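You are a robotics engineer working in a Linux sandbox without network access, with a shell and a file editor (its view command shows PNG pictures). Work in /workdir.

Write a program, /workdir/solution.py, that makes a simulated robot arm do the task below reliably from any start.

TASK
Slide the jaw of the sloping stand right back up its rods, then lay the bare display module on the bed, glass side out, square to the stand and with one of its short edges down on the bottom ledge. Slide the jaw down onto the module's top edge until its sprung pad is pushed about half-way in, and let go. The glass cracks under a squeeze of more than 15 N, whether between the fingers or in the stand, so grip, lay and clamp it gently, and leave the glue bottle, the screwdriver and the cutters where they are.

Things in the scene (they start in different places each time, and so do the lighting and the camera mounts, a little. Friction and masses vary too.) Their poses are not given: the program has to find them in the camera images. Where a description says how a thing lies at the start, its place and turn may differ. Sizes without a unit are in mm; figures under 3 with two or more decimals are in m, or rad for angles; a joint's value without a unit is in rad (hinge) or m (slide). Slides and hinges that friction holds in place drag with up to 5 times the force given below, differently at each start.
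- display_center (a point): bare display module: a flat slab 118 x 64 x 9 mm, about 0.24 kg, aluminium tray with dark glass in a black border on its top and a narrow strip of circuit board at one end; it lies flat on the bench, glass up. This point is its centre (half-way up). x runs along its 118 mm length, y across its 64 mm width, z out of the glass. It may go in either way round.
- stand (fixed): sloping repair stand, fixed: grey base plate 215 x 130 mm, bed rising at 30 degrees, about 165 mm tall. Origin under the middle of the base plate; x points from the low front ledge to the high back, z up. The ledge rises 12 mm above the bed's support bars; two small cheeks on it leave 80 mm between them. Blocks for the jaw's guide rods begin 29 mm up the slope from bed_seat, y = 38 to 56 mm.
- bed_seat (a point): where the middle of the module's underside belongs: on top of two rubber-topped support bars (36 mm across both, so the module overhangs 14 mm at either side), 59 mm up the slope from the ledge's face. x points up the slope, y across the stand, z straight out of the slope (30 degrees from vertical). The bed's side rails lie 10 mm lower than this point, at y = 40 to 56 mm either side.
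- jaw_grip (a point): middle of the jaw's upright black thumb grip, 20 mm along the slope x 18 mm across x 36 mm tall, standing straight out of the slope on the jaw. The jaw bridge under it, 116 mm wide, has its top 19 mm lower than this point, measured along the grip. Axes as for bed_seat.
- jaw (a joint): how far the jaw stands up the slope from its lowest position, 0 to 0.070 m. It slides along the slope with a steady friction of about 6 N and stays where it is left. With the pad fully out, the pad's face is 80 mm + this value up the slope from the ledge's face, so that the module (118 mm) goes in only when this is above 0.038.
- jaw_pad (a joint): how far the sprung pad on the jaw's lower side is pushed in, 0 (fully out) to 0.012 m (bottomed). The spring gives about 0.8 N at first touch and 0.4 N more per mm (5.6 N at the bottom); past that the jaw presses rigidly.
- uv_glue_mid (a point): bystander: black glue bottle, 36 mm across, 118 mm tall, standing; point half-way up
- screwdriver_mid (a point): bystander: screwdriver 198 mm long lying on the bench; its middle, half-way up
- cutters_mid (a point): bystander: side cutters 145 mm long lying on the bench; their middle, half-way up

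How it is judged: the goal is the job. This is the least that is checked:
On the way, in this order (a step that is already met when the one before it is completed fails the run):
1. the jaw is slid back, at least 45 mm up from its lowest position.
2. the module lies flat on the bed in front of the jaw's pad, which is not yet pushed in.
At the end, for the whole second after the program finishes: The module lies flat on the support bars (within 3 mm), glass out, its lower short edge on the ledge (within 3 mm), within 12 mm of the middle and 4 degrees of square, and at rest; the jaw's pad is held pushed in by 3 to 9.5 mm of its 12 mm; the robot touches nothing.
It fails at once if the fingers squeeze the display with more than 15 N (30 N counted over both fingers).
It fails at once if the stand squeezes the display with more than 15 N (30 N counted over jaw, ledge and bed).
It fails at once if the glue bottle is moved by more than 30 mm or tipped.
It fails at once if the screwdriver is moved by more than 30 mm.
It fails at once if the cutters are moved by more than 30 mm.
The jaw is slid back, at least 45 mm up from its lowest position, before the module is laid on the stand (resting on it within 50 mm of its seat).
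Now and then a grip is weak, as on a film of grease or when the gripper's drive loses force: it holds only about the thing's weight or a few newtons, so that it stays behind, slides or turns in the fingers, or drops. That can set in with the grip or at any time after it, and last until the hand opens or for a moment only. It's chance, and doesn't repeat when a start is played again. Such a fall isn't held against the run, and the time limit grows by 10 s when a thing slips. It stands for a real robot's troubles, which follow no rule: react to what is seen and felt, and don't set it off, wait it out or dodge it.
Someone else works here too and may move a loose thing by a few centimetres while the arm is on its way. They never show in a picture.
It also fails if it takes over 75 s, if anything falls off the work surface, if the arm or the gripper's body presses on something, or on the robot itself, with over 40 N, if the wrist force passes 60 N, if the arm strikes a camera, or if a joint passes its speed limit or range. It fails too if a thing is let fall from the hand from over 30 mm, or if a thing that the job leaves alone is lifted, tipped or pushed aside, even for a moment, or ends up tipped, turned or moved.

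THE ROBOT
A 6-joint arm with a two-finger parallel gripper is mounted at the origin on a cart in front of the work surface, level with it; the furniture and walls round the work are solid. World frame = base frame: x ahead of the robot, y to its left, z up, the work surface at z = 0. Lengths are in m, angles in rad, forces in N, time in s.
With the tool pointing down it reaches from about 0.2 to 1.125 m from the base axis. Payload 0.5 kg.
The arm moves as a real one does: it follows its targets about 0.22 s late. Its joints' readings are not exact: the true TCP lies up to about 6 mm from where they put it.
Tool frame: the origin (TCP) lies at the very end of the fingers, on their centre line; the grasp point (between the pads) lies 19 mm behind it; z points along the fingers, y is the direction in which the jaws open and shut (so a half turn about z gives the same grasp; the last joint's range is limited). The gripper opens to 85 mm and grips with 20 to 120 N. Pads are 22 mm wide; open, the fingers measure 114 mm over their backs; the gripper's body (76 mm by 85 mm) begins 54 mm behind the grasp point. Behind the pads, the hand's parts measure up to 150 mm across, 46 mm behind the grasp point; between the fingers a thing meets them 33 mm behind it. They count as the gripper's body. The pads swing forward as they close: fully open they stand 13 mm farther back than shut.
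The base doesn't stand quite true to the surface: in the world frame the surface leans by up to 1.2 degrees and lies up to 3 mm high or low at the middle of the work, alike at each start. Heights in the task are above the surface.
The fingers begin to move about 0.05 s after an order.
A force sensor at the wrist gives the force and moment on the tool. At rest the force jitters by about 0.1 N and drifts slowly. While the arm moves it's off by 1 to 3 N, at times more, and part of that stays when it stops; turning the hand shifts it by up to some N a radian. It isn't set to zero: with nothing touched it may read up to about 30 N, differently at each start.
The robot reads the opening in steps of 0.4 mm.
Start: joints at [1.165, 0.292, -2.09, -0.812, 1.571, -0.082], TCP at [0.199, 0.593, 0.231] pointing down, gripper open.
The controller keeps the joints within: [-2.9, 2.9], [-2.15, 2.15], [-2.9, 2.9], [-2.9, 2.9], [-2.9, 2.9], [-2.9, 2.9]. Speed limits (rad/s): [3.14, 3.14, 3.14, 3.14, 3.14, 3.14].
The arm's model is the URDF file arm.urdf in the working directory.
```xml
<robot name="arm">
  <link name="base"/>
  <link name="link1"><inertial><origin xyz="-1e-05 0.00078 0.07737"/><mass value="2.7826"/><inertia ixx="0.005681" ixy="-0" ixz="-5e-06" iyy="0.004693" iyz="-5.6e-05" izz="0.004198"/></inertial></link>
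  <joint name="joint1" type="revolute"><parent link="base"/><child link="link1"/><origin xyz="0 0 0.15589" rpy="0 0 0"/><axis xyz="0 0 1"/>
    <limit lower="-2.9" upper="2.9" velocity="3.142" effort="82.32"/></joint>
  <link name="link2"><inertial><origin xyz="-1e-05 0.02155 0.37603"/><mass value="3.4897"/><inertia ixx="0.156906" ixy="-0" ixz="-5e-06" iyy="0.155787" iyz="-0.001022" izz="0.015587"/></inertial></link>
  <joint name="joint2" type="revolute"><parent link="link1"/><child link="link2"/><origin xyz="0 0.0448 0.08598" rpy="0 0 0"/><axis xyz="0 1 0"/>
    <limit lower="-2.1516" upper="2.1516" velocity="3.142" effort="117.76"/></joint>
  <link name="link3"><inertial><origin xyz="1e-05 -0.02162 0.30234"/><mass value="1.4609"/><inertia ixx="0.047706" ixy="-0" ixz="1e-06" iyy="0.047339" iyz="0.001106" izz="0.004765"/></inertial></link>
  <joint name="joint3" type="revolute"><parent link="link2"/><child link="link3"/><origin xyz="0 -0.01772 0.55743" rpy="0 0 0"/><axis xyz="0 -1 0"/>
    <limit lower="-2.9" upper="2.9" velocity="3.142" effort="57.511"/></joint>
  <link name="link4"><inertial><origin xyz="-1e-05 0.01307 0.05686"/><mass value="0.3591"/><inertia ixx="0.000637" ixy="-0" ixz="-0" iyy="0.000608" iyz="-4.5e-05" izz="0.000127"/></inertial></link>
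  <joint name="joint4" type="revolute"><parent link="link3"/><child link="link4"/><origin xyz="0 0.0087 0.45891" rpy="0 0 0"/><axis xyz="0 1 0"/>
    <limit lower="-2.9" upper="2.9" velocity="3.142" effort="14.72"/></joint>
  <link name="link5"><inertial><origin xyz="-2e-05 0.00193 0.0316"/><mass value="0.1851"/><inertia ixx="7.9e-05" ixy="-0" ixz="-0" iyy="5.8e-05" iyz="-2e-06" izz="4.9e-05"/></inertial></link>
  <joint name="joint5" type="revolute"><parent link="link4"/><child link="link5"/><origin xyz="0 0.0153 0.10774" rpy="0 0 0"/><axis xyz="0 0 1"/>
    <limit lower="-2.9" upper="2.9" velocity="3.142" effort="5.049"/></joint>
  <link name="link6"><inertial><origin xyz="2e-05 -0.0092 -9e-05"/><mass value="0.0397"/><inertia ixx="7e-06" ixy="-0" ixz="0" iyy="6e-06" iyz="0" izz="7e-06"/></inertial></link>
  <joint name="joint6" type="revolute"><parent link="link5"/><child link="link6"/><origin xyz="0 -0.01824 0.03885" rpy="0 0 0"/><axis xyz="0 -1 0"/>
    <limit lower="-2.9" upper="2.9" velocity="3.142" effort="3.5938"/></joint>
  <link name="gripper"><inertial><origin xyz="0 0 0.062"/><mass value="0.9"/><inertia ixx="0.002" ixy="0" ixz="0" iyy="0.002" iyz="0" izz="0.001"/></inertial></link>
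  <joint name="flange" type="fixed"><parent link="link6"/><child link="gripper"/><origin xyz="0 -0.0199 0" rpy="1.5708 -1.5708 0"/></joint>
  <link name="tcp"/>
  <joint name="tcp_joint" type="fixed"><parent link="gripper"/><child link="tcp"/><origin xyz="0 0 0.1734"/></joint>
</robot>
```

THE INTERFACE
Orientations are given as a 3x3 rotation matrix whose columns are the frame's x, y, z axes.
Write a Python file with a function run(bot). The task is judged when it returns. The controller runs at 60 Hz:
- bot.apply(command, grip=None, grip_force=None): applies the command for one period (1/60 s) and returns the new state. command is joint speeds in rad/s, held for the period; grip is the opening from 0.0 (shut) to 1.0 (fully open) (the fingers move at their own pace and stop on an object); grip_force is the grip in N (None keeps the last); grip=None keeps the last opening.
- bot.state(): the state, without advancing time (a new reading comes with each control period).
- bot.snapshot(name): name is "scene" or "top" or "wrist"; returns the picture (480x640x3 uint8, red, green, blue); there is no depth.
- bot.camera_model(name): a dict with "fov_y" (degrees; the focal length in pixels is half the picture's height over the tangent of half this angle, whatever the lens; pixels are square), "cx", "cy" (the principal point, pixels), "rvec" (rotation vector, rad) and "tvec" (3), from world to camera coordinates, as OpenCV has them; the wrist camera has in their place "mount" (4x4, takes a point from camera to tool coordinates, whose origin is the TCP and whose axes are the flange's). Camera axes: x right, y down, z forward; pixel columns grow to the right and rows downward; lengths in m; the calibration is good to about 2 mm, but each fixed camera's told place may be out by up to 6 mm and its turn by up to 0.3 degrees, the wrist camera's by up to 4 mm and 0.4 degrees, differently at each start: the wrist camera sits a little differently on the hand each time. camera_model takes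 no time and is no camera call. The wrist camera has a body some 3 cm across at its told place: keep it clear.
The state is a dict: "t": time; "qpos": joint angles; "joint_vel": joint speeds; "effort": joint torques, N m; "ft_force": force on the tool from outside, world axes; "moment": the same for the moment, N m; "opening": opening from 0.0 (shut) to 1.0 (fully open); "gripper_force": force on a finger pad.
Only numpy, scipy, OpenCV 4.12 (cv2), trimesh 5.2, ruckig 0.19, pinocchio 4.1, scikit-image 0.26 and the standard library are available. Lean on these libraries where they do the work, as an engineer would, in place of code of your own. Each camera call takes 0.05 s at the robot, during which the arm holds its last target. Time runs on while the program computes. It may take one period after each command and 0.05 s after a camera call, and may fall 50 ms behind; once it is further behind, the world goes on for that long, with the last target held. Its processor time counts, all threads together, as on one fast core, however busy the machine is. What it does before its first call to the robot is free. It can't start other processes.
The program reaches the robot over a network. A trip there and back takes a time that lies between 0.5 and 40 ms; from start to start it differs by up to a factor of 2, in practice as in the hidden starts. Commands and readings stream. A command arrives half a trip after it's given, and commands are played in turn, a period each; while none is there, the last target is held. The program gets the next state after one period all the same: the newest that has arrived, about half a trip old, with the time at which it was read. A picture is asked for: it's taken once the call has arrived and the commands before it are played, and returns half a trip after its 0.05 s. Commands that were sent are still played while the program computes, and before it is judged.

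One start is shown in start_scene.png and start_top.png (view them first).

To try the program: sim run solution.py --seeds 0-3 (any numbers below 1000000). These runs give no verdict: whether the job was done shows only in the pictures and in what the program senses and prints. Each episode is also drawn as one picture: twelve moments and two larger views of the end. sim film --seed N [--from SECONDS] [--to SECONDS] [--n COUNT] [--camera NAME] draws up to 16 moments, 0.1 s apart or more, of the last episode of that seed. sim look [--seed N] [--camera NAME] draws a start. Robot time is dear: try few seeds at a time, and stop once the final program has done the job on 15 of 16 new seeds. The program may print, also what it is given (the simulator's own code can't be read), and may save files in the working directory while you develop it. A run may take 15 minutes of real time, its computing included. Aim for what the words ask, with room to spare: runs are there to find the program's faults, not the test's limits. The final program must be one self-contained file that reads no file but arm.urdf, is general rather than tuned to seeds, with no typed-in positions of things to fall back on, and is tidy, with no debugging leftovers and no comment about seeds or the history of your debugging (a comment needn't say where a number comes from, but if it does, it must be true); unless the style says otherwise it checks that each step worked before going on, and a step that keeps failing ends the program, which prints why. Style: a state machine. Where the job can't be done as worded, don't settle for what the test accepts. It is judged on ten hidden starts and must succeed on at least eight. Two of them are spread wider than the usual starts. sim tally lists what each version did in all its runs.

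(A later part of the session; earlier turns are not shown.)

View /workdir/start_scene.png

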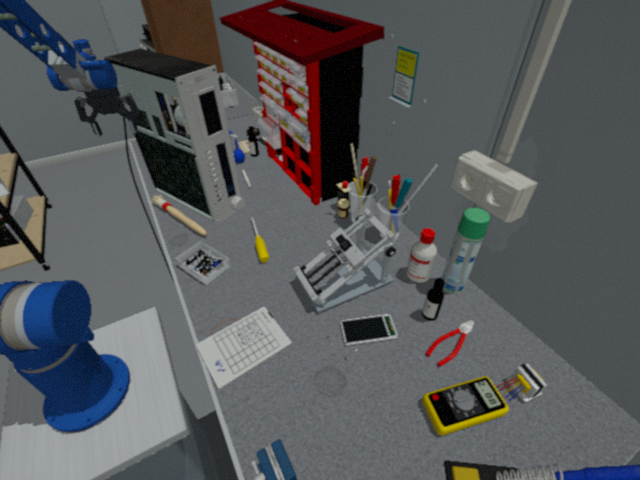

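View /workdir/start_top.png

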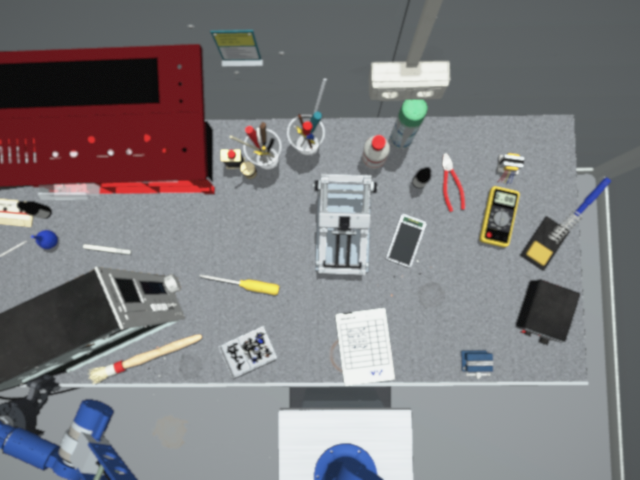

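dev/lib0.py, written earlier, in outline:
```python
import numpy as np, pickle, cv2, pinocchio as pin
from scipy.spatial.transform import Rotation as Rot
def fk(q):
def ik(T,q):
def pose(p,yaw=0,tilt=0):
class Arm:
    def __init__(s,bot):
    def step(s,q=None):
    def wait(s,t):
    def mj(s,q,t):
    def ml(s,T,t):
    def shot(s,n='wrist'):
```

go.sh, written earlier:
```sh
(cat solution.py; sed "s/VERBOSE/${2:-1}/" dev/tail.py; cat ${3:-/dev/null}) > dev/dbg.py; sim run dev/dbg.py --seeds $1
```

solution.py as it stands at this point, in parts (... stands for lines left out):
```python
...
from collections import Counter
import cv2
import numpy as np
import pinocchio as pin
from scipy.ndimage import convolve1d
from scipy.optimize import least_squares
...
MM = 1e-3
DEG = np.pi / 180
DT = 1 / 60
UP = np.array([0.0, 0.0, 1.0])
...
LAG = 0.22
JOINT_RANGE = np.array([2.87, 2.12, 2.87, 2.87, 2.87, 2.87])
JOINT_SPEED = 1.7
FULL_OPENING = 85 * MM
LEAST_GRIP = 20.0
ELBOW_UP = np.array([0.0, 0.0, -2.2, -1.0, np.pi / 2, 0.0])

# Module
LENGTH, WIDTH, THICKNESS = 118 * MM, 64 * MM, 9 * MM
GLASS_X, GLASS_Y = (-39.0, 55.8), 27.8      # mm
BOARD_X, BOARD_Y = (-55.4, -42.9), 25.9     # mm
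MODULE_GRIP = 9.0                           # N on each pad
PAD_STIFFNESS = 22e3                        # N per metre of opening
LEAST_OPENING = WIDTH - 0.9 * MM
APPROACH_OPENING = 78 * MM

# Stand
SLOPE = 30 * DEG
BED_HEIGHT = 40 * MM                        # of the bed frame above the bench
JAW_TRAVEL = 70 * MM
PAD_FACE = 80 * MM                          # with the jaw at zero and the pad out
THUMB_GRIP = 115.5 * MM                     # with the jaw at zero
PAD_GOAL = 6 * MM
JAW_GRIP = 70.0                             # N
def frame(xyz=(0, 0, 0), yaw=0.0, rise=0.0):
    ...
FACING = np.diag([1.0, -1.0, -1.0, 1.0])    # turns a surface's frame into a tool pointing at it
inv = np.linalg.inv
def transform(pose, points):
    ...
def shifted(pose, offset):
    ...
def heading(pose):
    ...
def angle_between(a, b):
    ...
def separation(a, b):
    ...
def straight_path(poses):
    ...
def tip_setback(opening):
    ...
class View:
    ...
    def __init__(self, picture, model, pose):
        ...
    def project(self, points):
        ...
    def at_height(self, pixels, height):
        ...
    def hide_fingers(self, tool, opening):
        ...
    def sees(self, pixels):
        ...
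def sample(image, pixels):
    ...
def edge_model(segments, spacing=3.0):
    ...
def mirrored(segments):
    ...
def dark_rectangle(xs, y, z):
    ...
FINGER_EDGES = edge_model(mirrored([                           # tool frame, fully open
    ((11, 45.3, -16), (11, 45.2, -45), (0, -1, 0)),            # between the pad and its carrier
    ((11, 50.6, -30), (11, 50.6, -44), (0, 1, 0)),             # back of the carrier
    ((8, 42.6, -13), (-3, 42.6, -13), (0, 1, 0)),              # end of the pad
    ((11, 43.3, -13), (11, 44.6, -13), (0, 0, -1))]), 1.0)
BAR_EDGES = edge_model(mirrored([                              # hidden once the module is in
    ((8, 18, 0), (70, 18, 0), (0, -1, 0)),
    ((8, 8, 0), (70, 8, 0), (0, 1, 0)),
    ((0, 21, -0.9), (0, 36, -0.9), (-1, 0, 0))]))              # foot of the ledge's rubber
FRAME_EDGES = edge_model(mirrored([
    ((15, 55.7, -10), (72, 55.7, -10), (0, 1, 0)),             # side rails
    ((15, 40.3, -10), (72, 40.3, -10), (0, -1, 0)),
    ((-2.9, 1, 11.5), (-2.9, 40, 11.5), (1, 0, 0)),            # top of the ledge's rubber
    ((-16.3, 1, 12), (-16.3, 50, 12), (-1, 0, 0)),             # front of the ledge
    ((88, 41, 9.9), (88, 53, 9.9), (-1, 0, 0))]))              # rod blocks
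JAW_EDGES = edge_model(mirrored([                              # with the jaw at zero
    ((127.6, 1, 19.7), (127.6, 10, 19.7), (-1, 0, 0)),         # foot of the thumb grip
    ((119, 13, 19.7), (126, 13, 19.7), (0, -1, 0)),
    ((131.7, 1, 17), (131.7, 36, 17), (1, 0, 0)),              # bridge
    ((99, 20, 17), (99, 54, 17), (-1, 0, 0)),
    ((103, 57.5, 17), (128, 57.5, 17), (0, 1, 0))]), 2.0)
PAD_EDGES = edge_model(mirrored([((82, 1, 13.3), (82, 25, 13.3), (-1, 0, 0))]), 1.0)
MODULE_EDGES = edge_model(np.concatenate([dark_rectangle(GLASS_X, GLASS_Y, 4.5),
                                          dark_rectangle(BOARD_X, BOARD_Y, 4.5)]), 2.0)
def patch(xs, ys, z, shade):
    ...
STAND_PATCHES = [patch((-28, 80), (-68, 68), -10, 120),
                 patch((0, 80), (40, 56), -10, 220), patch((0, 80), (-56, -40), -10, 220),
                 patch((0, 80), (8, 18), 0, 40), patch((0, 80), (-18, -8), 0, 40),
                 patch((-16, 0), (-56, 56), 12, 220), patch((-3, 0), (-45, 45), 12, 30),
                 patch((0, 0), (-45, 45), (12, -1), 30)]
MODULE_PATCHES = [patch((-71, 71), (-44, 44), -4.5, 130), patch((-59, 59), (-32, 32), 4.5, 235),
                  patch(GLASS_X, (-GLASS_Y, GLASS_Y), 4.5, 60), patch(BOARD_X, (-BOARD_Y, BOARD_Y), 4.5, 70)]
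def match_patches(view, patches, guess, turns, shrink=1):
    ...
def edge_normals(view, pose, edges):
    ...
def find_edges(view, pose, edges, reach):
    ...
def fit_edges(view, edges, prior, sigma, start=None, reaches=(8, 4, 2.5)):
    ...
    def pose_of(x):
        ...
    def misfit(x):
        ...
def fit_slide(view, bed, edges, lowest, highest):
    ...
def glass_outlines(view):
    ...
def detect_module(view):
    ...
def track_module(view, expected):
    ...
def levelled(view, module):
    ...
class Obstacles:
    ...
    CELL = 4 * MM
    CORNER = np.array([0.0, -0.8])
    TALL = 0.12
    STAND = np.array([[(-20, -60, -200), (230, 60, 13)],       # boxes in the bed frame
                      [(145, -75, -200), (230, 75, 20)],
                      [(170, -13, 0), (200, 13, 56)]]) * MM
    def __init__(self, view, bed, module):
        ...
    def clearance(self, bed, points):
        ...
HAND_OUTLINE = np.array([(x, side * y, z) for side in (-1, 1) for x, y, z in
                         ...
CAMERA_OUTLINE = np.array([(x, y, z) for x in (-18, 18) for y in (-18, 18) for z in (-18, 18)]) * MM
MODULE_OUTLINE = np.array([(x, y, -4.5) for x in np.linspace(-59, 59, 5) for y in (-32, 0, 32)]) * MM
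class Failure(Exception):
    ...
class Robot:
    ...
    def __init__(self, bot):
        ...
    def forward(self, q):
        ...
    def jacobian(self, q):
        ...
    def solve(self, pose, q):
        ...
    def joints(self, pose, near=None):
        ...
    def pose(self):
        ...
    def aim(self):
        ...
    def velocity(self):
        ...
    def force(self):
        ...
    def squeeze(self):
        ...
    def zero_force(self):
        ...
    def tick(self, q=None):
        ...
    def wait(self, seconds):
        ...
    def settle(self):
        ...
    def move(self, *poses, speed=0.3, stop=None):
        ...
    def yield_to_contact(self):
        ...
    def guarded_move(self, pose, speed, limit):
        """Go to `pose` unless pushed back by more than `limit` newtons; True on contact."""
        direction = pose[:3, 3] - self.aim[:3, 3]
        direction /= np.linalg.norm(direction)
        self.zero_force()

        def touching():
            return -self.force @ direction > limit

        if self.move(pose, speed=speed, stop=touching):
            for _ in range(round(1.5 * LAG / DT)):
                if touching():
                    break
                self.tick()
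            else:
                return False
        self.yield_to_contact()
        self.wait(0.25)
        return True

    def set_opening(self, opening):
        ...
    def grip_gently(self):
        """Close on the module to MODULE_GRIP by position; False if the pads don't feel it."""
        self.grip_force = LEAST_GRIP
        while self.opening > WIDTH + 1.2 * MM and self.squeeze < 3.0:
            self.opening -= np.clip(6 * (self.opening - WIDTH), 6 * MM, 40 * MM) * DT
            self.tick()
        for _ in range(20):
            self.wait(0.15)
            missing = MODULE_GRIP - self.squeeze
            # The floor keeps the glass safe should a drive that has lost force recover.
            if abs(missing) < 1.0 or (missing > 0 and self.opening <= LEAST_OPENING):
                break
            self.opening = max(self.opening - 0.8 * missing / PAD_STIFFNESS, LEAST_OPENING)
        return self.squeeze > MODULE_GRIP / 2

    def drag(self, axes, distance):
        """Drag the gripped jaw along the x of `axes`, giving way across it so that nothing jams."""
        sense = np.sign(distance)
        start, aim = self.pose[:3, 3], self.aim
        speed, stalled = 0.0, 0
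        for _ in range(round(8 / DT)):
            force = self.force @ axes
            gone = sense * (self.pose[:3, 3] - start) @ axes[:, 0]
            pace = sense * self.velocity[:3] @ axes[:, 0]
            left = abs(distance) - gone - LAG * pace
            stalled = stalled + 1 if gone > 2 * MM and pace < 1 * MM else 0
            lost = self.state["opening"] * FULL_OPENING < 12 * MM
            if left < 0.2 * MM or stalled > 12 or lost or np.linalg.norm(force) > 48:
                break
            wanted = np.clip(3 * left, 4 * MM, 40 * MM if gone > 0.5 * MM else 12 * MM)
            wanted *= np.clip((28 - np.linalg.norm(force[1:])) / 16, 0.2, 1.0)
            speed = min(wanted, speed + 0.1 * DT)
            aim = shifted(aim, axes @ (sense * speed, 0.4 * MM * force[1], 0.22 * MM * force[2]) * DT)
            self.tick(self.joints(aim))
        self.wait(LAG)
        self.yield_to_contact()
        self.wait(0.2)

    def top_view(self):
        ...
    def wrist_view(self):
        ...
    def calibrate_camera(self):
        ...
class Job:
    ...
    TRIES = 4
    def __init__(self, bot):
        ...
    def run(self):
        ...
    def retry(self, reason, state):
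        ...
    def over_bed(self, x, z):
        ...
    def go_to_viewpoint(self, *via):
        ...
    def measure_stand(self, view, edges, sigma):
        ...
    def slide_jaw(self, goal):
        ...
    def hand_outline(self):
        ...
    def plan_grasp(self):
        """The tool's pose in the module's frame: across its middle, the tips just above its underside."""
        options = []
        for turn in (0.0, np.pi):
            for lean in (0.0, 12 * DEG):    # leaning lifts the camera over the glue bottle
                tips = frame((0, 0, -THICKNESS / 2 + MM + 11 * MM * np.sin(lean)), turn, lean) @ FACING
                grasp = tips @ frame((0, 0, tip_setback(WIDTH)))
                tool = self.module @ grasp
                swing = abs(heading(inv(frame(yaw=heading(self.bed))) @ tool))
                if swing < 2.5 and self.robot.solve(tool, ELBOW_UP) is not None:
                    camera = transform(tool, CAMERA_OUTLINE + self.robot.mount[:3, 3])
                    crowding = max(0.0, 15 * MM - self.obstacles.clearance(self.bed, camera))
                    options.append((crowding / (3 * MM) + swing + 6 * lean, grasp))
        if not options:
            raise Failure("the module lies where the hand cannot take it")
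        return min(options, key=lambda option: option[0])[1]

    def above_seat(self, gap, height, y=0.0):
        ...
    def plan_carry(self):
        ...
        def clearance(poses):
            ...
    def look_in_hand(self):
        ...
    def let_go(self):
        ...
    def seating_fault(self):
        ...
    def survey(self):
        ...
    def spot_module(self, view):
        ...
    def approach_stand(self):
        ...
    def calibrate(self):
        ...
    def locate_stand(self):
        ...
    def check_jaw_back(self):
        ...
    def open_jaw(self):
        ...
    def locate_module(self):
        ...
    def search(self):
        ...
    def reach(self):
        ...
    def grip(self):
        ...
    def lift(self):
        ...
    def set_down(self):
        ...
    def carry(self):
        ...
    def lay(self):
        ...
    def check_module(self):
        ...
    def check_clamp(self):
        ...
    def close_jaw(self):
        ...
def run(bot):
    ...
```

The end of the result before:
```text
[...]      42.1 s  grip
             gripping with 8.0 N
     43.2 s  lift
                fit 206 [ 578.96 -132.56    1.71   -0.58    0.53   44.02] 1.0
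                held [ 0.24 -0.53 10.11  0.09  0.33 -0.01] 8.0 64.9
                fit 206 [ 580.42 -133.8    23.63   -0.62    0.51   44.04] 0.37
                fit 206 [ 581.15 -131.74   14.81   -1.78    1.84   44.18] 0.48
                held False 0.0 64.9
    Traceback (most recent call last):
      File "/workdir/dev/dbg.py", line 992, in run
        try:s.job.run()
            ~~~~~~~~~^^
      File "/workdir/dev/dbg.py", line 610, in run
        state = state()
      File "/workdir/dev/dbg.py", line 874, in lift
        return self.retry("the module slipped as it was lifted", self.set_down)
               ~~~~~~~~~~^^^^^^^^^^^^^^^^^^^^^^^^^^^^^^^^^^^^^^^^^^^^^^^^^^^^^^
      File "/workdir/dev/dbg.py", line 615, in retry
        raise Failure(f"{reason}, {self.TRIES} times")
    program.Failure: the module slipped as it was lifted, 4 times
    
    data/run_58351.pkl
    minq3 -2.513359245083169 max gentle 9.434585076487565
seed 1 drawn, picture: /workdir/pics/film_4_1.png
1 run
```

```bash
cd /workdir; wc -l solution.py; cat > dev/lg.py <<'E'
import sys;sys.path.insert(0,'dev')
from lib0 import *
np.set_printoptions(precision=2)
l,s=pickle.load(open(sys.argv[1],'rb'));a,b,k=map(float,sys.argv[2:5])
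B=s[-1]['bed'] if len(sys.argv)>5 else np.eye(4)
L=[x for x in l if a<=x['t']<=b];f0=L[0]['ft_force'];P=lambda q:(np.linalg.inv(B)@fk(q))[:3,3]*1e3
for x in L[::int(k)]:print('%.2f g %.2f o %.2f F %.1f'%(x['t'],x['g']*85,x['opening']*85,x['gripper_force']),(x['ft_force']-f0)@B[:3,:3],P(x['qpos']),P(x['qt']))
E
python dev/lg.py data/run_58351.pkl 18.7 20.5 2;python dev/lg.py data/run_58351.pkl 42 44 3;  python dev/lg.py data/run_58351.pkl 5 13.7 9 b
python -c "
import pickle,cv2,numpy as np
l,s=pickle.load(open('data/run_58351.pkl','rb'))
im=[x['im'][...,::-1] for x in s[4:10]]
cv2.imwrite('m.png',np.vstack([np.hstack(im[i:i+3]) for i in (0,3)]))"
```

View /workdir/m.png

```text
948 solution.py
18.75 g 78.00 o 77.83 F 0.0 [0. 0. 0.] [ 579.32 -133.27   -8.93] [ 579.42 -133.35   -8.9 ]
18.78 g 76.67 o 77.83 F 0.0 [-0.23  0.11 -0.11] [ 579.34 -133.27   -8.93] [ 579.42 -133.35   -8.9 ]
18.82 g 75.33 o 77.44 F 0.0 [-0.13 -0.   -0.19] [ 579.35 -133.27   -8.94] [ 579.42 -133.35   -8.9 ]
18.85 g 74.00 o 76.28 F 0.0 [ 0.18  0.25 -0.05] [ 579.35 -133.28   -8.94] [ 579.42 -133.35   -8.9 ]
18.88 g 72.67 o 75.11 F 0.0 [-0.    0.07 -0.2 ] [ 579.35 -133.28   -8.95] [ 579.42 -133.35   -8.9 ]
18.92 g 71.33 o 73.55 F 0.0 [-0.11 -0.07 -0.19] [ 579.35 -133.28   -8.96] [ 579.42 -133.35   -8.9 ]
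18.95 g 70.00 o 72.39 F 0.0 [ 0.14  0.17 -0.37] [ 579.35 -133.28   -8.96] [ 579.42 -133.35   -8.9 ]
18.98 g 68.86 o 70.83 F 0.0 [-0.12  0.05 -0.33] [ 579.35 -133.28   -8.97] [ 579.42 -133.35   -8.9 ]
19.02 g 67.94 o 69.66 F 0.0 [ 0.    0.04 -0.32] [ 579.35 -133.28   -8.98] [ 579.42 -133.35   -8.9 ]
19.05 g 67.19 o 68.49 F 0.0 [ 0.08  0.33 -0.23] [ 579.35 -133.27   -8.98] [ 579.42 -133.35   -8.9 ]
19.08 g 66.58 o 67.72 F 0.0 [-0.08  0.09 -0.07] [ 579.35 -133.28   -8.99] [ 579.42 -133.35   -8.9 ]
19.12 g 66.09 o 66.94 F 0.7 [-0.75 -0.4   1.3 ] [ 579.51 -133.36   -8.86] [ 579.42 -133.35   -8.9 ]
19.15 g 65.69 o 66.55 F 3.0 [-2.84  0.71  6.08] [ 579.58 -133.33   -8.75] [ 579.42 -133.35   -8.9 ]
19.18 g 65.69 o 66.16 F 5.7 [-5.61  2.09 11.4 ] [ 579.61 -133.31   -8.67] [ 579.42 -133.35   -8.9 ]
19.22 g 65.69 o 65.77 F 7.8 [-7.28  3.17 15.3 ] [ 579.58 -133.26   -8.64] [ 579.42 -133.35   -8.9 ]
19.25 g 65.69 o 65.77 F 7.8 [-7.39  3.19 15.61] [ 579.58 -133.26   -8.63] [ 579.42 -133.35   -8.9 ]
19.28 g 65.69 o 65.77 F 7.8 [-7.56  3.52 15.17] [ 579.58 -133.26   -8.63] [ 579.42 -133.35   -8.9 ]
19.32 g 65.65 o 65.77 F 7.8 [-7.23  3.47 15.25] [ 579.58 -133.26   -8.63] [ 579.42 -133.35   -8.9 ]
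19.35 g 65.65 o 65.77 F 7.8 [-7.47  3.62 15.17] [ 579.58 -133.26   -8.63] [ 579.42 -133.35   -8.9 ]
19.38 g 65.65 o 65.77 F 8.0 [-7.71  3.46 15.84] [ 579.59 -133.26   -8.62] [ 579.42 -133.35   -8.9 ]
19.42 g 65.65 o 65.77 F 8.0 [-7.58  3.47 15.62] [ 579.58 -133.26   -8.63] [ 579.42 -133.35   -8.9 ]
19.45 g 65.65 o 65.77 F 8.0 [-7.56  3.22 15.85] [ 579.58 -133.26   -8.62] [ 579.42 -133.35   -8.9 ]
19.53 g 65.65 o 65.77 F 8.0 [-7.45  3.49 15.79] [ 579.59 -133.26   -8.62] [ 579.42 -133.35   -8.9 ]
19.57 g 65.65 o 65.77 F 8.0 [-7.64  3.48 15.85] [ 579.58 -133.26   -8.63] [ 579.42 -133.35   -8.9 ]
19.60 g 65.65 o 65.77 F 8.0 [-7.58  3.53 15.85] [ 579.58 -133.26   -8.62] [ 579.42 -133.35   -8.84]
19.63 g 65.65 o 65.77 F 8.0 [-7.68  3.48 15.55] [ 579.58 -133.26   -8.63] [ 579.42 -133.35   -8.44]
19.67 g 65.65 o 65.77 F 8.0 [-7.66  3.51 15.7 ] [ 579.58 -133.26   -8.63] [ 579.43 -133.34   -7.44]
19.70 g 65.65 o 65.77 F 8.0 [-7.52  3.41 15.78] [ 579.58 -133.26   -8.62] [ 579.44 -133.32   -5.84]
19.73 g 65.65 o 65.77 F 8.0 [-7.65  3.48 15.77] [ 579.59 -133.26   -8.62] [ 579.45 -133.3    -3.9 ]
19.77 g 65.65 o 65.77 F 8.0 [-7.74  3.47 15.49] [ 579.58 -133.26   -8.62] [ 579.44 -133.27   -1.9 ]
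19.80 g 65.65 o 65.77 F 8.0 [-7.56  3.39 15.86] [ 579.58 -133.26   -8.62] [ 579.44 -133.24    0.1 ]
19.83 g 65.65 o 65.77 F 4.7 [-4.48  2.55  8.34] [ 579.65 -133.29   -8.57] [ 579.43 -133.21    2.1 ]
19.87 g 65.65 o 65.77 F 0.3 [1.49 0.01 0.4 ] [ 579.55 -133.32   -8.46] [ 579.44 -133.19    4.1 ]
19.90 g 65.65 o 65.77 F 0.5 [ 0.04  0.12 -1.15] [ 578.92 -133.16   -8.33] [ 579.44 -133.17    6.1 ]
19.93 g 65.65 o 65.77 F 0.1 [ 0.22 -0.11 -1.07] [ 578.62 -133.05   -7.67] [ 579.45 -133.14    8.1 ]
19.97 g 65.65 o 65.77 F 0.1 [ 0.13  0.52 -0.78] [ 578.48 -133.     -6.4 ] [ 579.44 -133.11   10.03]
20.00 g 65.65 o 65.77 F 0.0 [-0.32  0.05 -0.54] [ 578.64 -133.06   -4.56] [ 579.43 -133.09   11.64]
20.03 g 65.65 o 65.77 F 0.0 [-0.62  0.24 -0.58] [ 578.92 -133.13   -2.34] [ 579.42 -133.07   12.64]
20.07 g 65.65 o 65.77 F 0.0 [-1.17 -0.31  0.22] [ 579.28 -133.26    0.07] [ 579.41 -133.07   13.03]
20.10 g 65.65 o 65.77 F 0.0 [-0.48  0.72 -0.93] [ 579.66 -133.37    2.51] [ 579.41 -133.07   13.1 ]
20.13 g 65.65 o 65.77 F 0.0 [-0.67  0.43  0.4 ] [ 580.06 -133.51    4.82] [ 579.41 -133.07   13.1 ]
20.17 g 65.65 o 65.77 F 0.0 [-0.04  0.5   0.29] [ 580.42 -133.62    6.86] [ 579.41 -133.07   13.1 ]
20.20 g 65.65 o 65.77 F 0.0 [-0.08  1.01  0.58] [ 580.73 -133.72    8.57] [ 579.41 -133.07   13.1 ]
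20.23 g 65.65 o 65.77 F 0.0 [0.27 1.05 0.05] [ 580.97 -133.79    9.94] [ 579.41 -133.07   13.1 ]
20.27 g 65.65 o 65.77 F 0.0 [ 0.61  0.81 -0.35] [ 581.14 -133.85   11.  ] [ 579.41 -133.07   13.1 ]
20.30 g 65.65 o 65.77 F 0.0 [-0.16  0.09 -0.59] [ 581.26 -133.89   11.8 ] [ 579.41 -133.07   13.1 ]
20.33 g 65.65 o 65.77 F 0.0 [ 0.02  0.03 -0.36] [ 581.35 -133.91   12.39] [ 579.41 -133.07   13.1 ]
20.37 g 65.65 o 65.77 F 0.0 [ 0.02 -0.12 -0.19] [ 581.4  -133.93   12.82] [ 579.41 -133.07   13.1 ]
20.40 g 65.65 o 65.77 F 0.0 [ 0.09 -0.12 -0.38] [ 581.41 -133.93   13.12] [ 579.41 -133.07   13.1 ]
20.43 g 65.65 o 65.77 F 0.0 [ 0.18  0.51 -0.74] [ 581.16 -133.85   13.23] [ 579.41 -133.07   13.1 ]
20.47 g 65.65 o 65.77 F 0.0 [ 0.15  0.03 -0.67] [ 580.83 -133.75   13.25] [ 579.41 -133.07   13.1 ]
20.50 g 65.65 o 65.77 F 0.0 [ 0.13  0.31 -0.51] [ 580.51 -133.65   13.22] [ 579.41 -133.07   13.1 ]
42.01 g 78.00 o 77.83 F 0.0 [0. 0. 0.] [ 578.68 -132.75   -8.41] [ 578.8  -132.91   -8.35]
42.06 g 78.00 o 77.83 F 0.0 [ 0.02  0.07 -0.08] [ 578.69 -132.75   -8.41] [ 578.8  -132.91   -8.35]
42.16 g 76.67 o 77.83 F 0.0 [ 0.06 -0.12 -0.15] [ 578.7  -132.76   -8.42] [ 578.75 -132.75   -8.43]
42.21 g 74.67 o 77.06 F 0.0 [0.11 0.05 0.03] [ 578.7  -132.76   -8.43] [ 578.75 -132.75   -8.43]
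42.26 g 72.67 o 75.11 F 0.0 [0.08 0.06 0.12] [ 578.7  -132.76   -8.44] [ 578.75 -132.75   -8.43]
42.31 g 70.67 o 73.16 F 0.0 [ 0.26 -0.17  0.  ] [ 578.69 -132.75   -8.46] [ 578.75 -132.75   -8.43]
42.36 g 68.86 o 70.83 F 0.0 [ 0.13  0.01 -0.04] [ 578.69 -132.75   -8.47] [ 578.75 -132.75   -8.43]
42.41 g 67.54 o 69.27 F 0.0 [-0.03  0.1  -0.02] [ 578.68 -132.75   -8.48] [ 578.75 -132.75   -8.43]
42.46 g 66.58 o 67.72 F 0.0 [0.09 0.09 0.04] [ 578.68 -132.75   -8.48] [ 578.75 -132.75   -8.43]
42.51 g 65.88 o 66.55 F 0.0 [ 0.22  0.16 -0.02] [ 578.68 -132.75   -8.49] [ 578.75 -132.75   -8.43]
42.56 g 65.37 o 66.16 F 0.5 [-0.63  0.43  0.9 ] [ 578.67 -132.73   -8.5 ] [ 578.75 -132.75   -8.43]
42.61 g 65.11 o 65.38 F 4.0 [-4.46  2.85  8.09] [ 578.54 -132.59   -8.47] [ 578.75 -132.75   -8.43]
42.66 g 65.11 o 65.38 F 6.2 [-6.84  4.42 12.33] [ 578.5  -132.53   -8.44] [ 578.75 -132.75   -8.43]
42.71 g 65.11 o 65.38 F 6.4 [-6.87  4.27 12.49] [ 578.49 -132.53   -8.44] [ 578.75 -132.75   -8.43]
42.76 g 65.02 o 65.38 F 6.3 [-6.77  4.08 12.63] [ 578.5  -132.53   -8.44] [ 578.75 -132.75   -8.43]
42.81 g 65.02 o 64.99 F 6.7 [-7.06  4.53 13.22] [ 578.48 -132.51   -8.43] [ 578.75 -132.75   -8.43]
42.86 g 65.02 o 64.99 F 7.0 [-7.58  4.57 14.06] [ 578.48 -132.51   -8.43] [ 578.75 -132.75   -8.43]
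42.91 g 64.94 o 64.99 F 7.0 [-7.55  4.67 13.92] [ 578.48 -132.51   -8.43] [ 578.75 -132.75   -8.43]
42.96 g 64.94 o 64.99 F 7.3 [-7.9   4.81 14.4 ] [ 578.47 -132.5    -8.42] [ 578.75 -132.75   -8.43]
43.01 g 64.94 o 64.99 F 7.7 [-8.57  3.48 14.93] [ 578.48 -132.47   -8.42] [ 578.75 -132.75   -8.43]
43.06 g 64.90 o 64.99 F 7.7 [-8.8   3.25 14.95] [ 578.48 -132.46   -8.42] [ 578.75 -132.75   -8.43]
43.11 g 64.90 o 64.99 F 7.9 [-8.98  3.58 15.15] [ 578.48 -132.45   -8.41] [ 578.75 -132.75   -8.43]
43.16 g 64.90 o 64.99 F 8.0 [-8.96  3.34 15.63] [ 578.48 -132.45   -8.41] [ 578.75 -132.75   -8.43]
43.26 g 64.90 o 64.99 F 8.0 [-8.85  3.54 15.58] [ 578.48 -132.45   -8.41] [ 578.75 -132.75   -8.43]
43.31 g 64.90 o 64.99 F 8.0 [-8.96  3.38 15.53] [ 578.47 -132.45   -8.42] [ 578.75 -132.75   -8.43]
43.36 g 64.90 o 64.99 F 8.0 [-8.93  3.64 15.37] [ 578.47 -132.45   -8.42] [ 578.75 -132.74   -8.23]
43.41 g 64.90 o 64.99 F 8.0 [-9.04  3.49 15.67] [ 578.47 -132.45   -8.42] [ 578.77 -132.73   -6.96]
43.46 g 64.90 o 64.99 F 8.0 [-9.14  3.45 15.73] [ 578.48 -132.45   -8.41] [ 578.78 -132.7    -4.41]
43.51 g 64.90 o 64.99 F 8.0 [-9.02  3.71 15.75] [ 578.47 -132.45   -8.41] [ 578.78 -132.66   -1.42]
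43.56 g 64.90 o 64.99 F 7.8 [-8.87  3.48 14.81] [ 578.47 -132.45   -8.41] [ 578.77 -132.62    1.57]
43.61 g 64.90 o 64.99 F 0.4 [-0.57  1.14  0.57] [ 578.35 -132.45   -8.27] [ 578.77 -132.58    4.57]
43.66 g 64.90 o 64.99 F 0.1 [ 0.14 -0.28 -0.69] [ 577.99 -132.36   -7.65] [ 578.78 -132.54    7.57]
43.71 g 64.90 o 64.99 F 0.2 [-0.11 -0.36 -0.55] [ 577.82 -132.35   -5.94] [ 578.77 -132.49   10.51]
43.76 g 64.90 o 64.99 F 0.0 [-0.54 -0.21  0.5 ] [ 578.05 -132.42   -3.09] [ 578.75 -132.46   12.69]
43.81 g 64.90 o 64.99 F 0.0 [ 0.76 -0.56 -0.25] [ 578.54 -132.57    0.45] [ 578.75 -132.45   13.51]
43.86 g 64.90 o 64.99 F 0.0 [ 0.12  0.   -0.53] [ 579.13 -132.75    4.08] [ 578.75 -132.44   13.57]
43.91 g 64.90 o 64.99 F 0.0 [-0.08 -0.62  0.17] [ 579.69 -132.93    7.26] [ 578.75 -132.44   13.57]
43.96 g 64.90 o 64.99 F 0.0 [0.05 0.39 0.42] [ 580.13 -133.06    9.71] [ 578.75 -132.44   13.57]
5.01 g 36.00 o 58.76 F 0.0 [0. 0. 0.] [ 99.    -0.14 108.91] [105.5   -0.28 102.24]
5.16 g 36.00 o 36.97 F 0.0 [-0.84 -1.16  0.6 ] [101.31  -1.25 103.08] [119.47  -0.35  76.75]
5.31 g 36.00 o 36.19 F 0.0 [-0.27 -0.19 -0.03] [113.47  -2.59  83.78] [122.65  -0.2   61.57]
5.46 g 36.00 o 36.19 F 0.0 [ 0.15 -0.27 -0.97] [118.99  -1.5   66.81] [122.63  -0.2   60.75]
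5.61 g 36.00 o 36.19 F 0.0 [-0.05  0.22 -0.41] [120.73  -0.43  61.24] [122.63  -0.21  54.94]
5.76 g 36.00 o 36.19 F 0.0 [-0.3   0.41 -0.29] [122.03  -0.13  56.24] [122.55  -0.2   44.44]
5.91 g 36.00 o 36.19 F 0.0 [-0.63  0.75 -0.52] [122.34  -0.11  47.2 ] [122.47  -0.19  33.94]
6.06 g 36.00 o 36.19 F 0.0 [ 0.51 -0.75  0.17] [122.2   -0.13  36.82] [122.37  -0.17  25.26]
6.21 g 36.00 o 36.19 F 0.0 [ 0.11  0.22 -0.29] [121.82  -0.11  28.19] [122.36  -0.17  24.76]
6.36 g 36.00 o 36.19 F 0.0 [-0.08  0.17 -0.63] [121.75  -0.09  25.2 ] [122.36  -0.17  24.76]
6.51 g 22.00 o 34.64 F 0.0 [ 0.17 -0.16 -0.43] [121.97  -0.14  24.75] [122.36  -0.17  24.76]
6.66 g 0.00 o 22.18 F 0.0 [-0.2  -0.06 -0.37] [122.08  -0.16  24.68] [122.13  -0.22  24.7 ]
6.81 g 0.00 o 17.12 F 72.1 [-4.56  1.87  6.05] [122.15   0.48  24.85] [122.13  -0.22  24.7 ]
6.96 g 0.00 o 17.12 F 72.0 [-4.48  1.87  7.12] [122.15   0.48  24.84] [122.13  -0.22  24.7 ]
7.11 g 0.00 o 17.12 F 72.0 [-4.29  1.89  7.16] [122.15   0.48  24.84] [122.72  -0.15  24.86]
7.26 g 0.00 o 17.12 F 72.0 [-4.49  1.74  7.11] [122.15   0.48  24.84] [124.51  -0.05  25.1 ]
7.41 g 0.00 o 17.12 F 72.6 [-4.1  -0.24 11.11] [122.14   0.49  24.82] [126.31   0.02  25.34]
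7.56 g 0.00 o 17.12 F 74.5 [-7.51  0.02 24.49] [122.15   0.49  24.75] [127.75   0.02  25.81]
7.71 g 0.00 o 17.12 F 75.0 [-8.69  0.26 25.78] [122.13   0.49  24.74] [128.17   0.03  26.67]
7.86 g 0.00 o 17.12 F 74.2 [-9.02 -0.04 21.34] [122.09   0.5   24.76] [128.57   0.03  27.5 ]
8.01 g 0.00 o 17.12 F 73.6 [-9.2  -0.04 17.67] [122.05   0.5   24.77] [129.39   0.03  28.18]
8.16 g 0.00 o 17.12 F 73.2 [-9.8  -0.32 14.5 ] [122.01   0.51  24.78] [130.6    0.02  28.74]
8.31 g 0.00 o 17.12 F 72.8 [-11.54  -0.47  13.22] [121.97   0.51  24.79] [132.12  -0.01  29.21]
8.46 g 0.00 o 17.12 F 72.6 [-13.82  -0.96  12.11] [121.94   0.52  24.78] [133.79  -0.06  29.63]
8.61 g 0.00 o 17.12 F 72.5 [-13.8   -0.52  10.16] [122.75   0.53  24.8 ] [135.58  -0.11  30.01]
8.76 g 0.00 o 17.12 F 72.3 [-13.56  -0.76   8.73] [124.28   0.54  24.82] [138.38  -0.16  30.32]
8.91 g 0.00 o 17.12 F 72.2 [-14.72  -0.57   7.92] [126.67   0.56  24.85] [143.42  -0.22  30.57]
9.06 g 0.00 o 17.12 F 72.2 [-13.89  -0.7    7.27] [130.87   0.59  24.9 ] [149.43  -0.27  30.8 ]
9.21 g 0.00 o 17.12 F 72.1 [-13.61  -0.12   8.17] [136.33   0.62  24.97] [155.43  -0.3   31.02]
9.36 g 0.00 o 17.12 F 72.1 [-14.22  -0.19   7.74] [142.17   0.66  25.03] [161.43  -0.3   31.24]
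9.51 g 0.00 o 17.12 F 72.1 [-14.3    0.22   7.45] [148.1   0.7  25.1] [167.43  -0.3   31.45]
9.66 g 0.00 o 17.12 F 72.1 [-14.22  -0.     7.76] [154.06   0.74  25.17] [173.43  -0.28  31.67]
9.81 g 0.00 o 17.12 F 72.1 [-13.4   -0.07   8.  ] [160.03   0.77  25.24] [179.44  -0.28  31.88]
9.96 g 0.00 o 17.12 F 72.1 [-14.35   0.74   7.54] [166.     0.81  25.31] [185.3   -0.27  32.11]
10.11 g 0.00 o 17.12 F 72.0 [-13.54   0.74   7.49] [171.77   0.85  25.38] [189.18  -0.24  32.32]
10.26 g 0.00 o 17.12 F 71.9 [-13.22   0.44   6.58] [176.12   0.88  25.44] [191.42  -0.21  32.55]
10.41 g 0.00 o 17.12 F 71.8 [-13.66   0.52   5.75] [178.87   0.9   25.48] [193.03  -0.2   32.76]
10.56 g 0.00 o 17.12 F 71.7 [-13.91   0.32   4.8 ] [180.69   0.92  25.5 ] [194.29  -0.17  32.94]
10.71 g 0.00 o 17.12 F 71.6 [-13.52   0.38   4.57] [182.     0.92  25.52] [195.21  -0.15  33.1 ]
10.86 g 0.00 o 17.12 F 71.5 [-13.53   0.55   3.96] [182.95   0.93  25.54] [195.86  -0.12  33.24]
11.01 g 0.00 o 17.12 F 71.4 [-13.86   0.25   3.31] [183.6    0.94  25.54] [196.46  -0.1   33.38]
11.16 g 0.00 o 17.12 F 71.4 [-13.69   0.26   2.75] [184.06   0.94  25.55] [197.06  -0.09  33.49]
11.31 g 0.00 o 17.12 F 71.3 [-13.63   0.33   3.02] [184.47   0.95  25.56] [197.13  -0.09  33.51]
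11.46 g 0.00 o 17.12 F 71.3 [-13.4    0.26   3.07] [184.65   0.95  25.56] [184.59   0.95  25.56]
11.61 g 0.00 o 17.12 F 71.3 [-13.44   0.73   3.13] [184.65   0.94  25.56] [184.59   0.95  25.56]
11.76 g 36.00 o 27.63 F 0.0 [-0.44  0.13 -1.64] [185.81   0.71  25.56] [184.59   0.95  25.56]
11.91 g 36.00 o 35.80 F 0.0 [ 0.38  0.   -0.12] [185.98   0.67  25.66] [184.59   0.95  25.62]
12.06 g 36.00 o 36.19 F 0.0 [ 0.41 -0.15 -0.18] [185.99   0.66  25.67] [184.69   0.93  30.4 ]
12.21 g 36.00 o 36.19 F 0.0 [ 0.49  0.1  -0.81] [184.61   1.07  26.31] [184.9    0.89  47.32]
12.36 g 36.00 o 36.19 F 0.0 [ 0.17 -0.43 -0.86] [183.7   2.8  38.9] [184.86   0.92  59.27]
12.51 g 85.00 o 36.19 F 0.0 [0.33 0.37 1.36] [185.23   3.66  53.2 ] [184.85   0.93  60.56]
12.66 g 85.00 o 51.76 F 0.0 [ 0.17 -0.14  0.11] [185.45   2.57  58.91] [184.89   0.91  62.24]
12.81 g 85.00 o 73.16 F 0.0 [ 0.23  0.14 -0.98] [184.6    1.58  62.03] [179.89   0.69  78.97]
12.96 g 85.00 o 84.84 F 0.0 [2.34 0.41 0.27] [179.34   0.82  74.75] [150.2    0.09  96.98]
13.11 g 85.00 o 84.84 F 0.0 [1.5  1.72 0.61] [156.57   0.1   90.95] [113.35  -0.22 105.76]
13.26 g 85.00 o 84.84 F 0.0 [ 0.24  0.67 -1.36] [124.63  -0.22 101.28] [100.84  -0.19 108.85]
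13.41 g 85.00 o 84.84 F 0.0 [-0.91 -0.55 -0.72] [106.65  -0.2  106.78] [100.49  -0.19 108.93]
13.56 g 85.00 o 84.84 F 0.0 [ 0.21 -0.17 -0.12] [102.76  -0.38 109.1 ] [100.49  -0.19 108.93]
```

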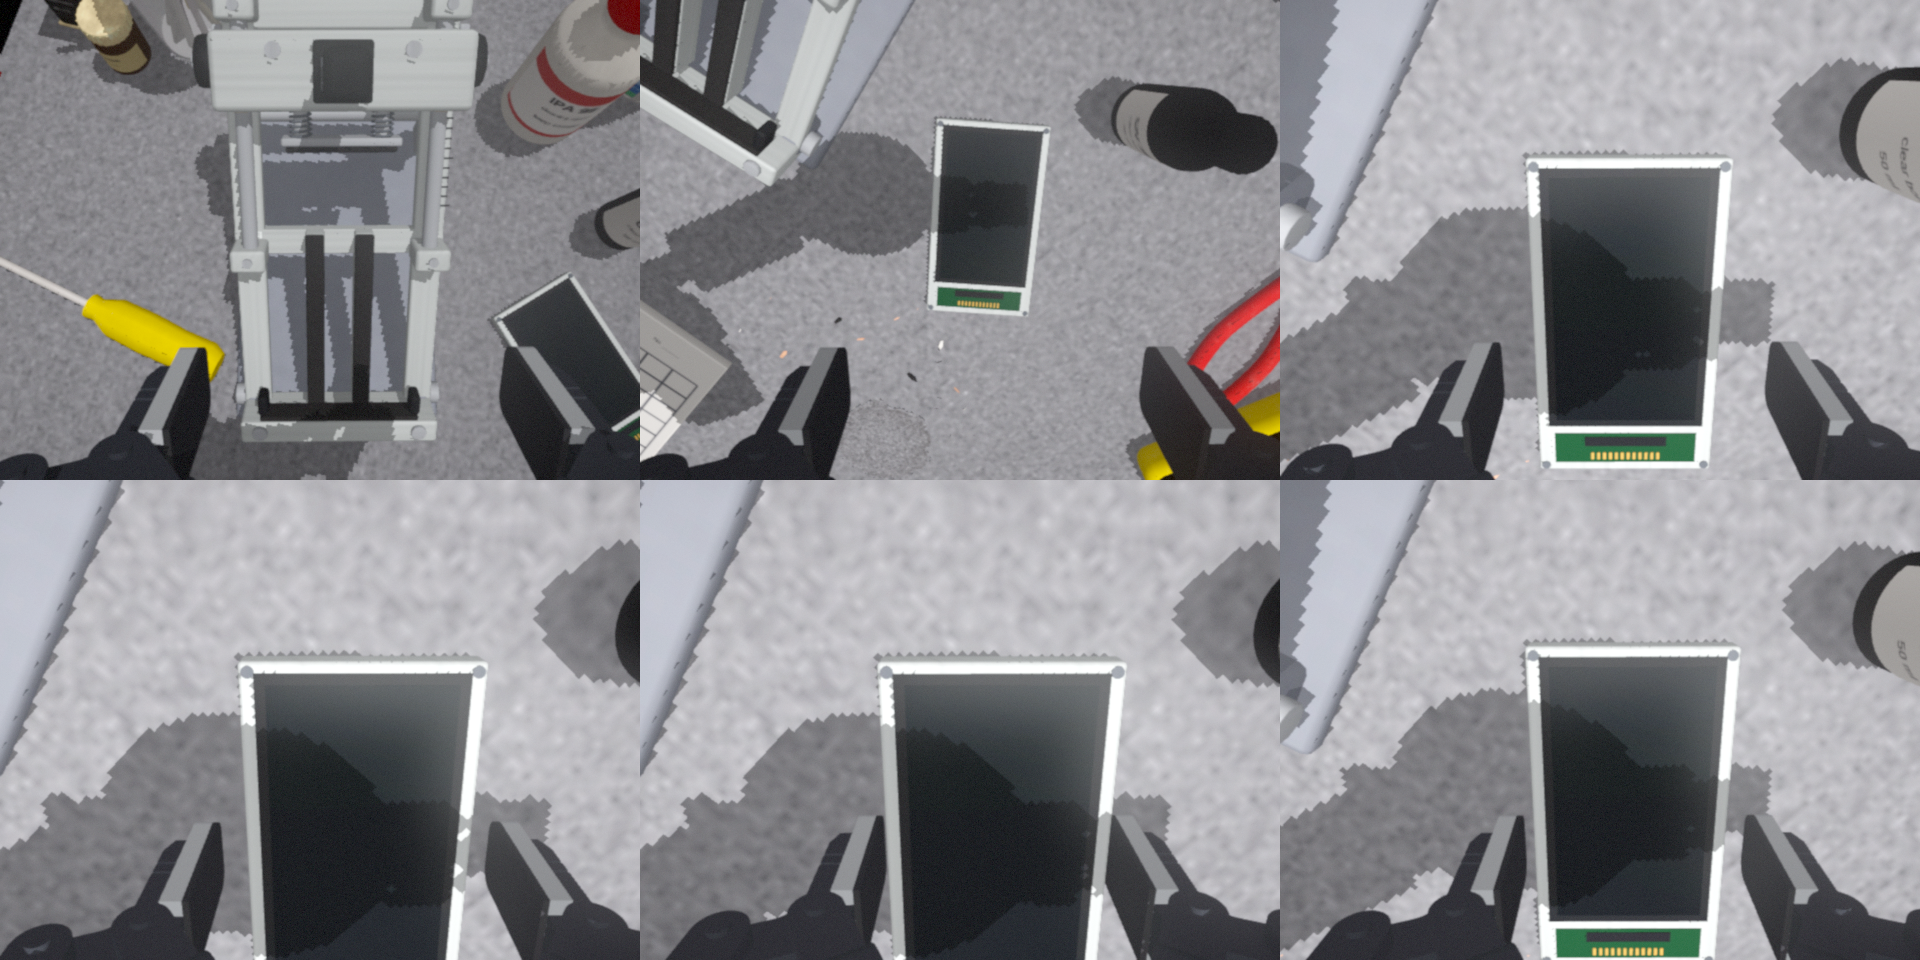

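```bash
cd /workdir; python - <<'E'
s=open('solution.py').read()
def R(a,b):
    global s
    assert s.count(a)==1,a
    s=s.replace(a,b)
R("(-39.0, 55.8), 27.8 ","(-38.6, 55.2), 27.5 ");R("(-55.4, -42.9), 25.9","(-54.8, -42.4), 25.6")
R("""        while self.opening > WIDTH + 1.2 * MM and self.squeeze < 3.0:
            self.opening -= np.clip(6 * (self.opening - WIDTH), 6 * MM, 40 * MM) * DT
            self.tick()
        for _ in range(20):
            self.wait(0.15)
            missing = MODULE_GRIP - self.squeeze
""","""        self.zero_force()
        while self.opening > WIDTH + 0.8 * MM and self.squeeze < 2.0:
            self.opening -= np.clip(6 * (self.opening - WIDTH), 6 * MM, 40 * MM) * DT
            self.tick()
        for _ in range(30):
            self.wait(0.15)
            if self.force @ self.pose[:3, 2] < -3.0:
                # The tips have swung down on to something, which the pads would take for a grip.
                self.move(self.aim @ frame((0, 0, -1 * MM)), speed=0.03)
                self.wait(0.2)
                continue
            missing = MODULE_GRIP - self.squeeze
""")
R("-THICKNESS / 2 + MM + 11","-THICKNESS / 2 + 1.5 * MM + 11")
R("""            wanted = np.clip(3 * left, 4 * MM, 40 * MM if gone > 0.5 * MM else 12 * MM)
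""","""            stuck = gone < 0.5 * MM
            wanted = np.clip(3.5 * left, 6 * MM, 18 * MM if stuck else 40 * MM)
""")
R("""            aim = shifted(aim, axes @ (sense * speed, 0.4 * MM * force[1], 0.22 * MM * force[2]) * DT)
""","""            # Until the jaw gives, the springy arm would turn a plain pull into a push on the slope.
            lead = sense * speed * np.array([1.0, 0.0, 0.45 * stuck])
            aim = shifted(aim, axes @ (lead + force * (0, 0.4 * MM, 0.22 * MM)) * DT)
""")
open('solution.py','w').write(s)
E
bash dev/go.sh 1
```

```text
seed 1: ran (39.6 s, 0.41 s of it while the program computed)
  peaks (forces smoothed over 0.04 s; joint_speed as a share of its limit): {'wrist_N': 19.93, 'joint_speed': 0.46}
  printed:
      0.0 s  survey
      0.0 s  approach_stand
      3.2 s  calibrate
                fit 126 [-2.08 -2.4  -0.98  0.4  -0.01 -0.04] 1.0
                fit 126 [-2.08 -2.39 -0.99  0.4  -0.01 -0.03] 1.0
                fit 126 [  4.8    0.93 -13.75   0.34   0.    -0.03] 0.5
      3.2 s  locate_stand
                fit 264 [523.48  18.27  40.11  -1.5  -29.15  14.74] 0.97
      4.7 s  check_jaw_back
                fit 264 [523.87  19.35  41.09  -1.33 -28.9   14.55] 0.96
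                slide 6.9 0.99
                fit 302 [523.82  19.42  41.    -1.03 -28.82  14.33] 0.95
                slide 6.9 1.0
             jaw at 6.9 mm
      4.7 s  open_jaw
                guard False to goal [-0.56 -0.1   0.01  0.03 -0.1   0.  ] F [-0.04 -0.67 -0.28] seat 
     12.8 s  check_jaw_back
                fit 264 [523.88  19.32  41.21  -1.28 -28.85  14.56] 0.97
                slide 70.1 0.92
                fit 302 [523.95  19.42  41.42  -1.11 -29.28  14.43] 0.93
                slide 70.0 1.0
             jaw at 70.0 mm
     12.8 s  locate_module
                fit 204 [ 579.46 -133.9     3.15   -1.06    0.03   44.06] 1.0
                fit 204 [ 579.48 -133.89    3.17   -0.99    0.06   44.07] 1.0
                fit 204 [ 579.47 -133.85    3.27   -0.57   -0.02   44.05] 1.0
     14.5 s  reach
                fit 204 [ 580.35 -132.75    3.02   -0.82    0.21   44.01] 0.98
                fit 204 [ 580.35 -132.74    3.05   -0.74    0.19   44.  ] 0.98
                guard False to goal [-0.26 -0.73  0.59  0.12 -0.08 -0.01] F [-0.03  0.12  0.26] seat 
                fit 204 [ 580.62 -132.53    3.09   -0.69    0.53   43.98] 1.0
                held [ 0.53 -0.63  9.82 -0.06  0.27 -0.02] 0.0 78.0
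     17.8 s  grip
             gripping with 8.3 N
     21.5 s  lift
                fit 204 [ 580.55 -132.13    6.61   -0.7     0.5    44.07] 1.0
                held [ 0.47  0.24  9.71 -0.09  0.23  0.07] 8.3 63.31
                fit 204 [ 579.95 -131.9    28.71   -0.5     0.62   44.03] 1.0
                held [0.43 0.24 9.74 0.15 0.39 0.03] 8.3 63.31
     22.5 s  carry
                route [np.float64(0.035), np.float64(0.025), np.float64(0.088), np.float64(0.093)]
                fit 204 [563.34  29.88 101.32  -1.17 -29.21  14.41] 1.0
                held [0.38 0.2  9.76 0.08 0.44 0.06] 8.3 63.31
     24.9 s  lay
                guard False to goal [ 0.34 -0.39 -0.47  0.02  0.03 -0.04] F [ 0.09  0.18 -0.3 ] seat [63.33  0.39  8.97  0.02 -0.03  0.04]
                guard True to goal [ 5.12 -0.95 -0.28 -0.06  0.35 -0.18] F [ 5.01  1.2  -0.18] seat [61.06  0.96  7.82 -0.07 -0.35  0.18]
                guard True to goal [-0.    0.03 -6.11 -0.    0.1  -0.04] F [ 3.79  0.45 -6.23] seat [60.98  0.9   6.89 -0.05 -0.37  0.19]
     30.5 s  check_module
                fit 162 [523.91  19.17  41.26  -0.94 -28.92  14.44] 0.95
                slide 70.1 0.99
                fit 200 [523.98  19.25  41.47  -1.08 -29.26  14.48] 0.94
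                slide 69.9 0.99
                fit 204 [570.97  32.07  76.22  -1.24 -29.89  14.46] 1.0
                SEAT [59.47  0.54  6.52 -0.17 -0.64 -0.03]
     30.5 s  check_clamp
             jaw at 69.9 mm
     30.5 s  close_jaw
                guard False to goal [ 2.76  0.62 -1.25 -0.12  0.28 -0.05] F [-1.32  0.32  0.29] seat [188.5   -0.4   37.01  -0.04   0.16   0.11]
     38.2 s  check_module
                fit 162 [523.9   19.19  41.23  -1.   -28.91  14.46] 0.95
                slide 32.3 0.99
                fit 200 [523.89  19.22  41.24  -1.03 -28.98  14.47] 0.96
                slide 32.4 1.0
                fit 204 [570.97  32.08  76.22  -1.27 -29.9   14.45] 1.0
                SEAT [59.64  0.57  6.97 -0.24 -0.92 -0.03]
     38.2 s  check_clamp
             jaw at 32.4 mm
    done: the pad is pushed in by 5.6 mm
    data/run_58351.pkl
    minq3 -2.5161054642597214 max gentle 8.963127583265305
seed 1 drawn, picture: /workdir/pics/film_5_1.png
1 run
```

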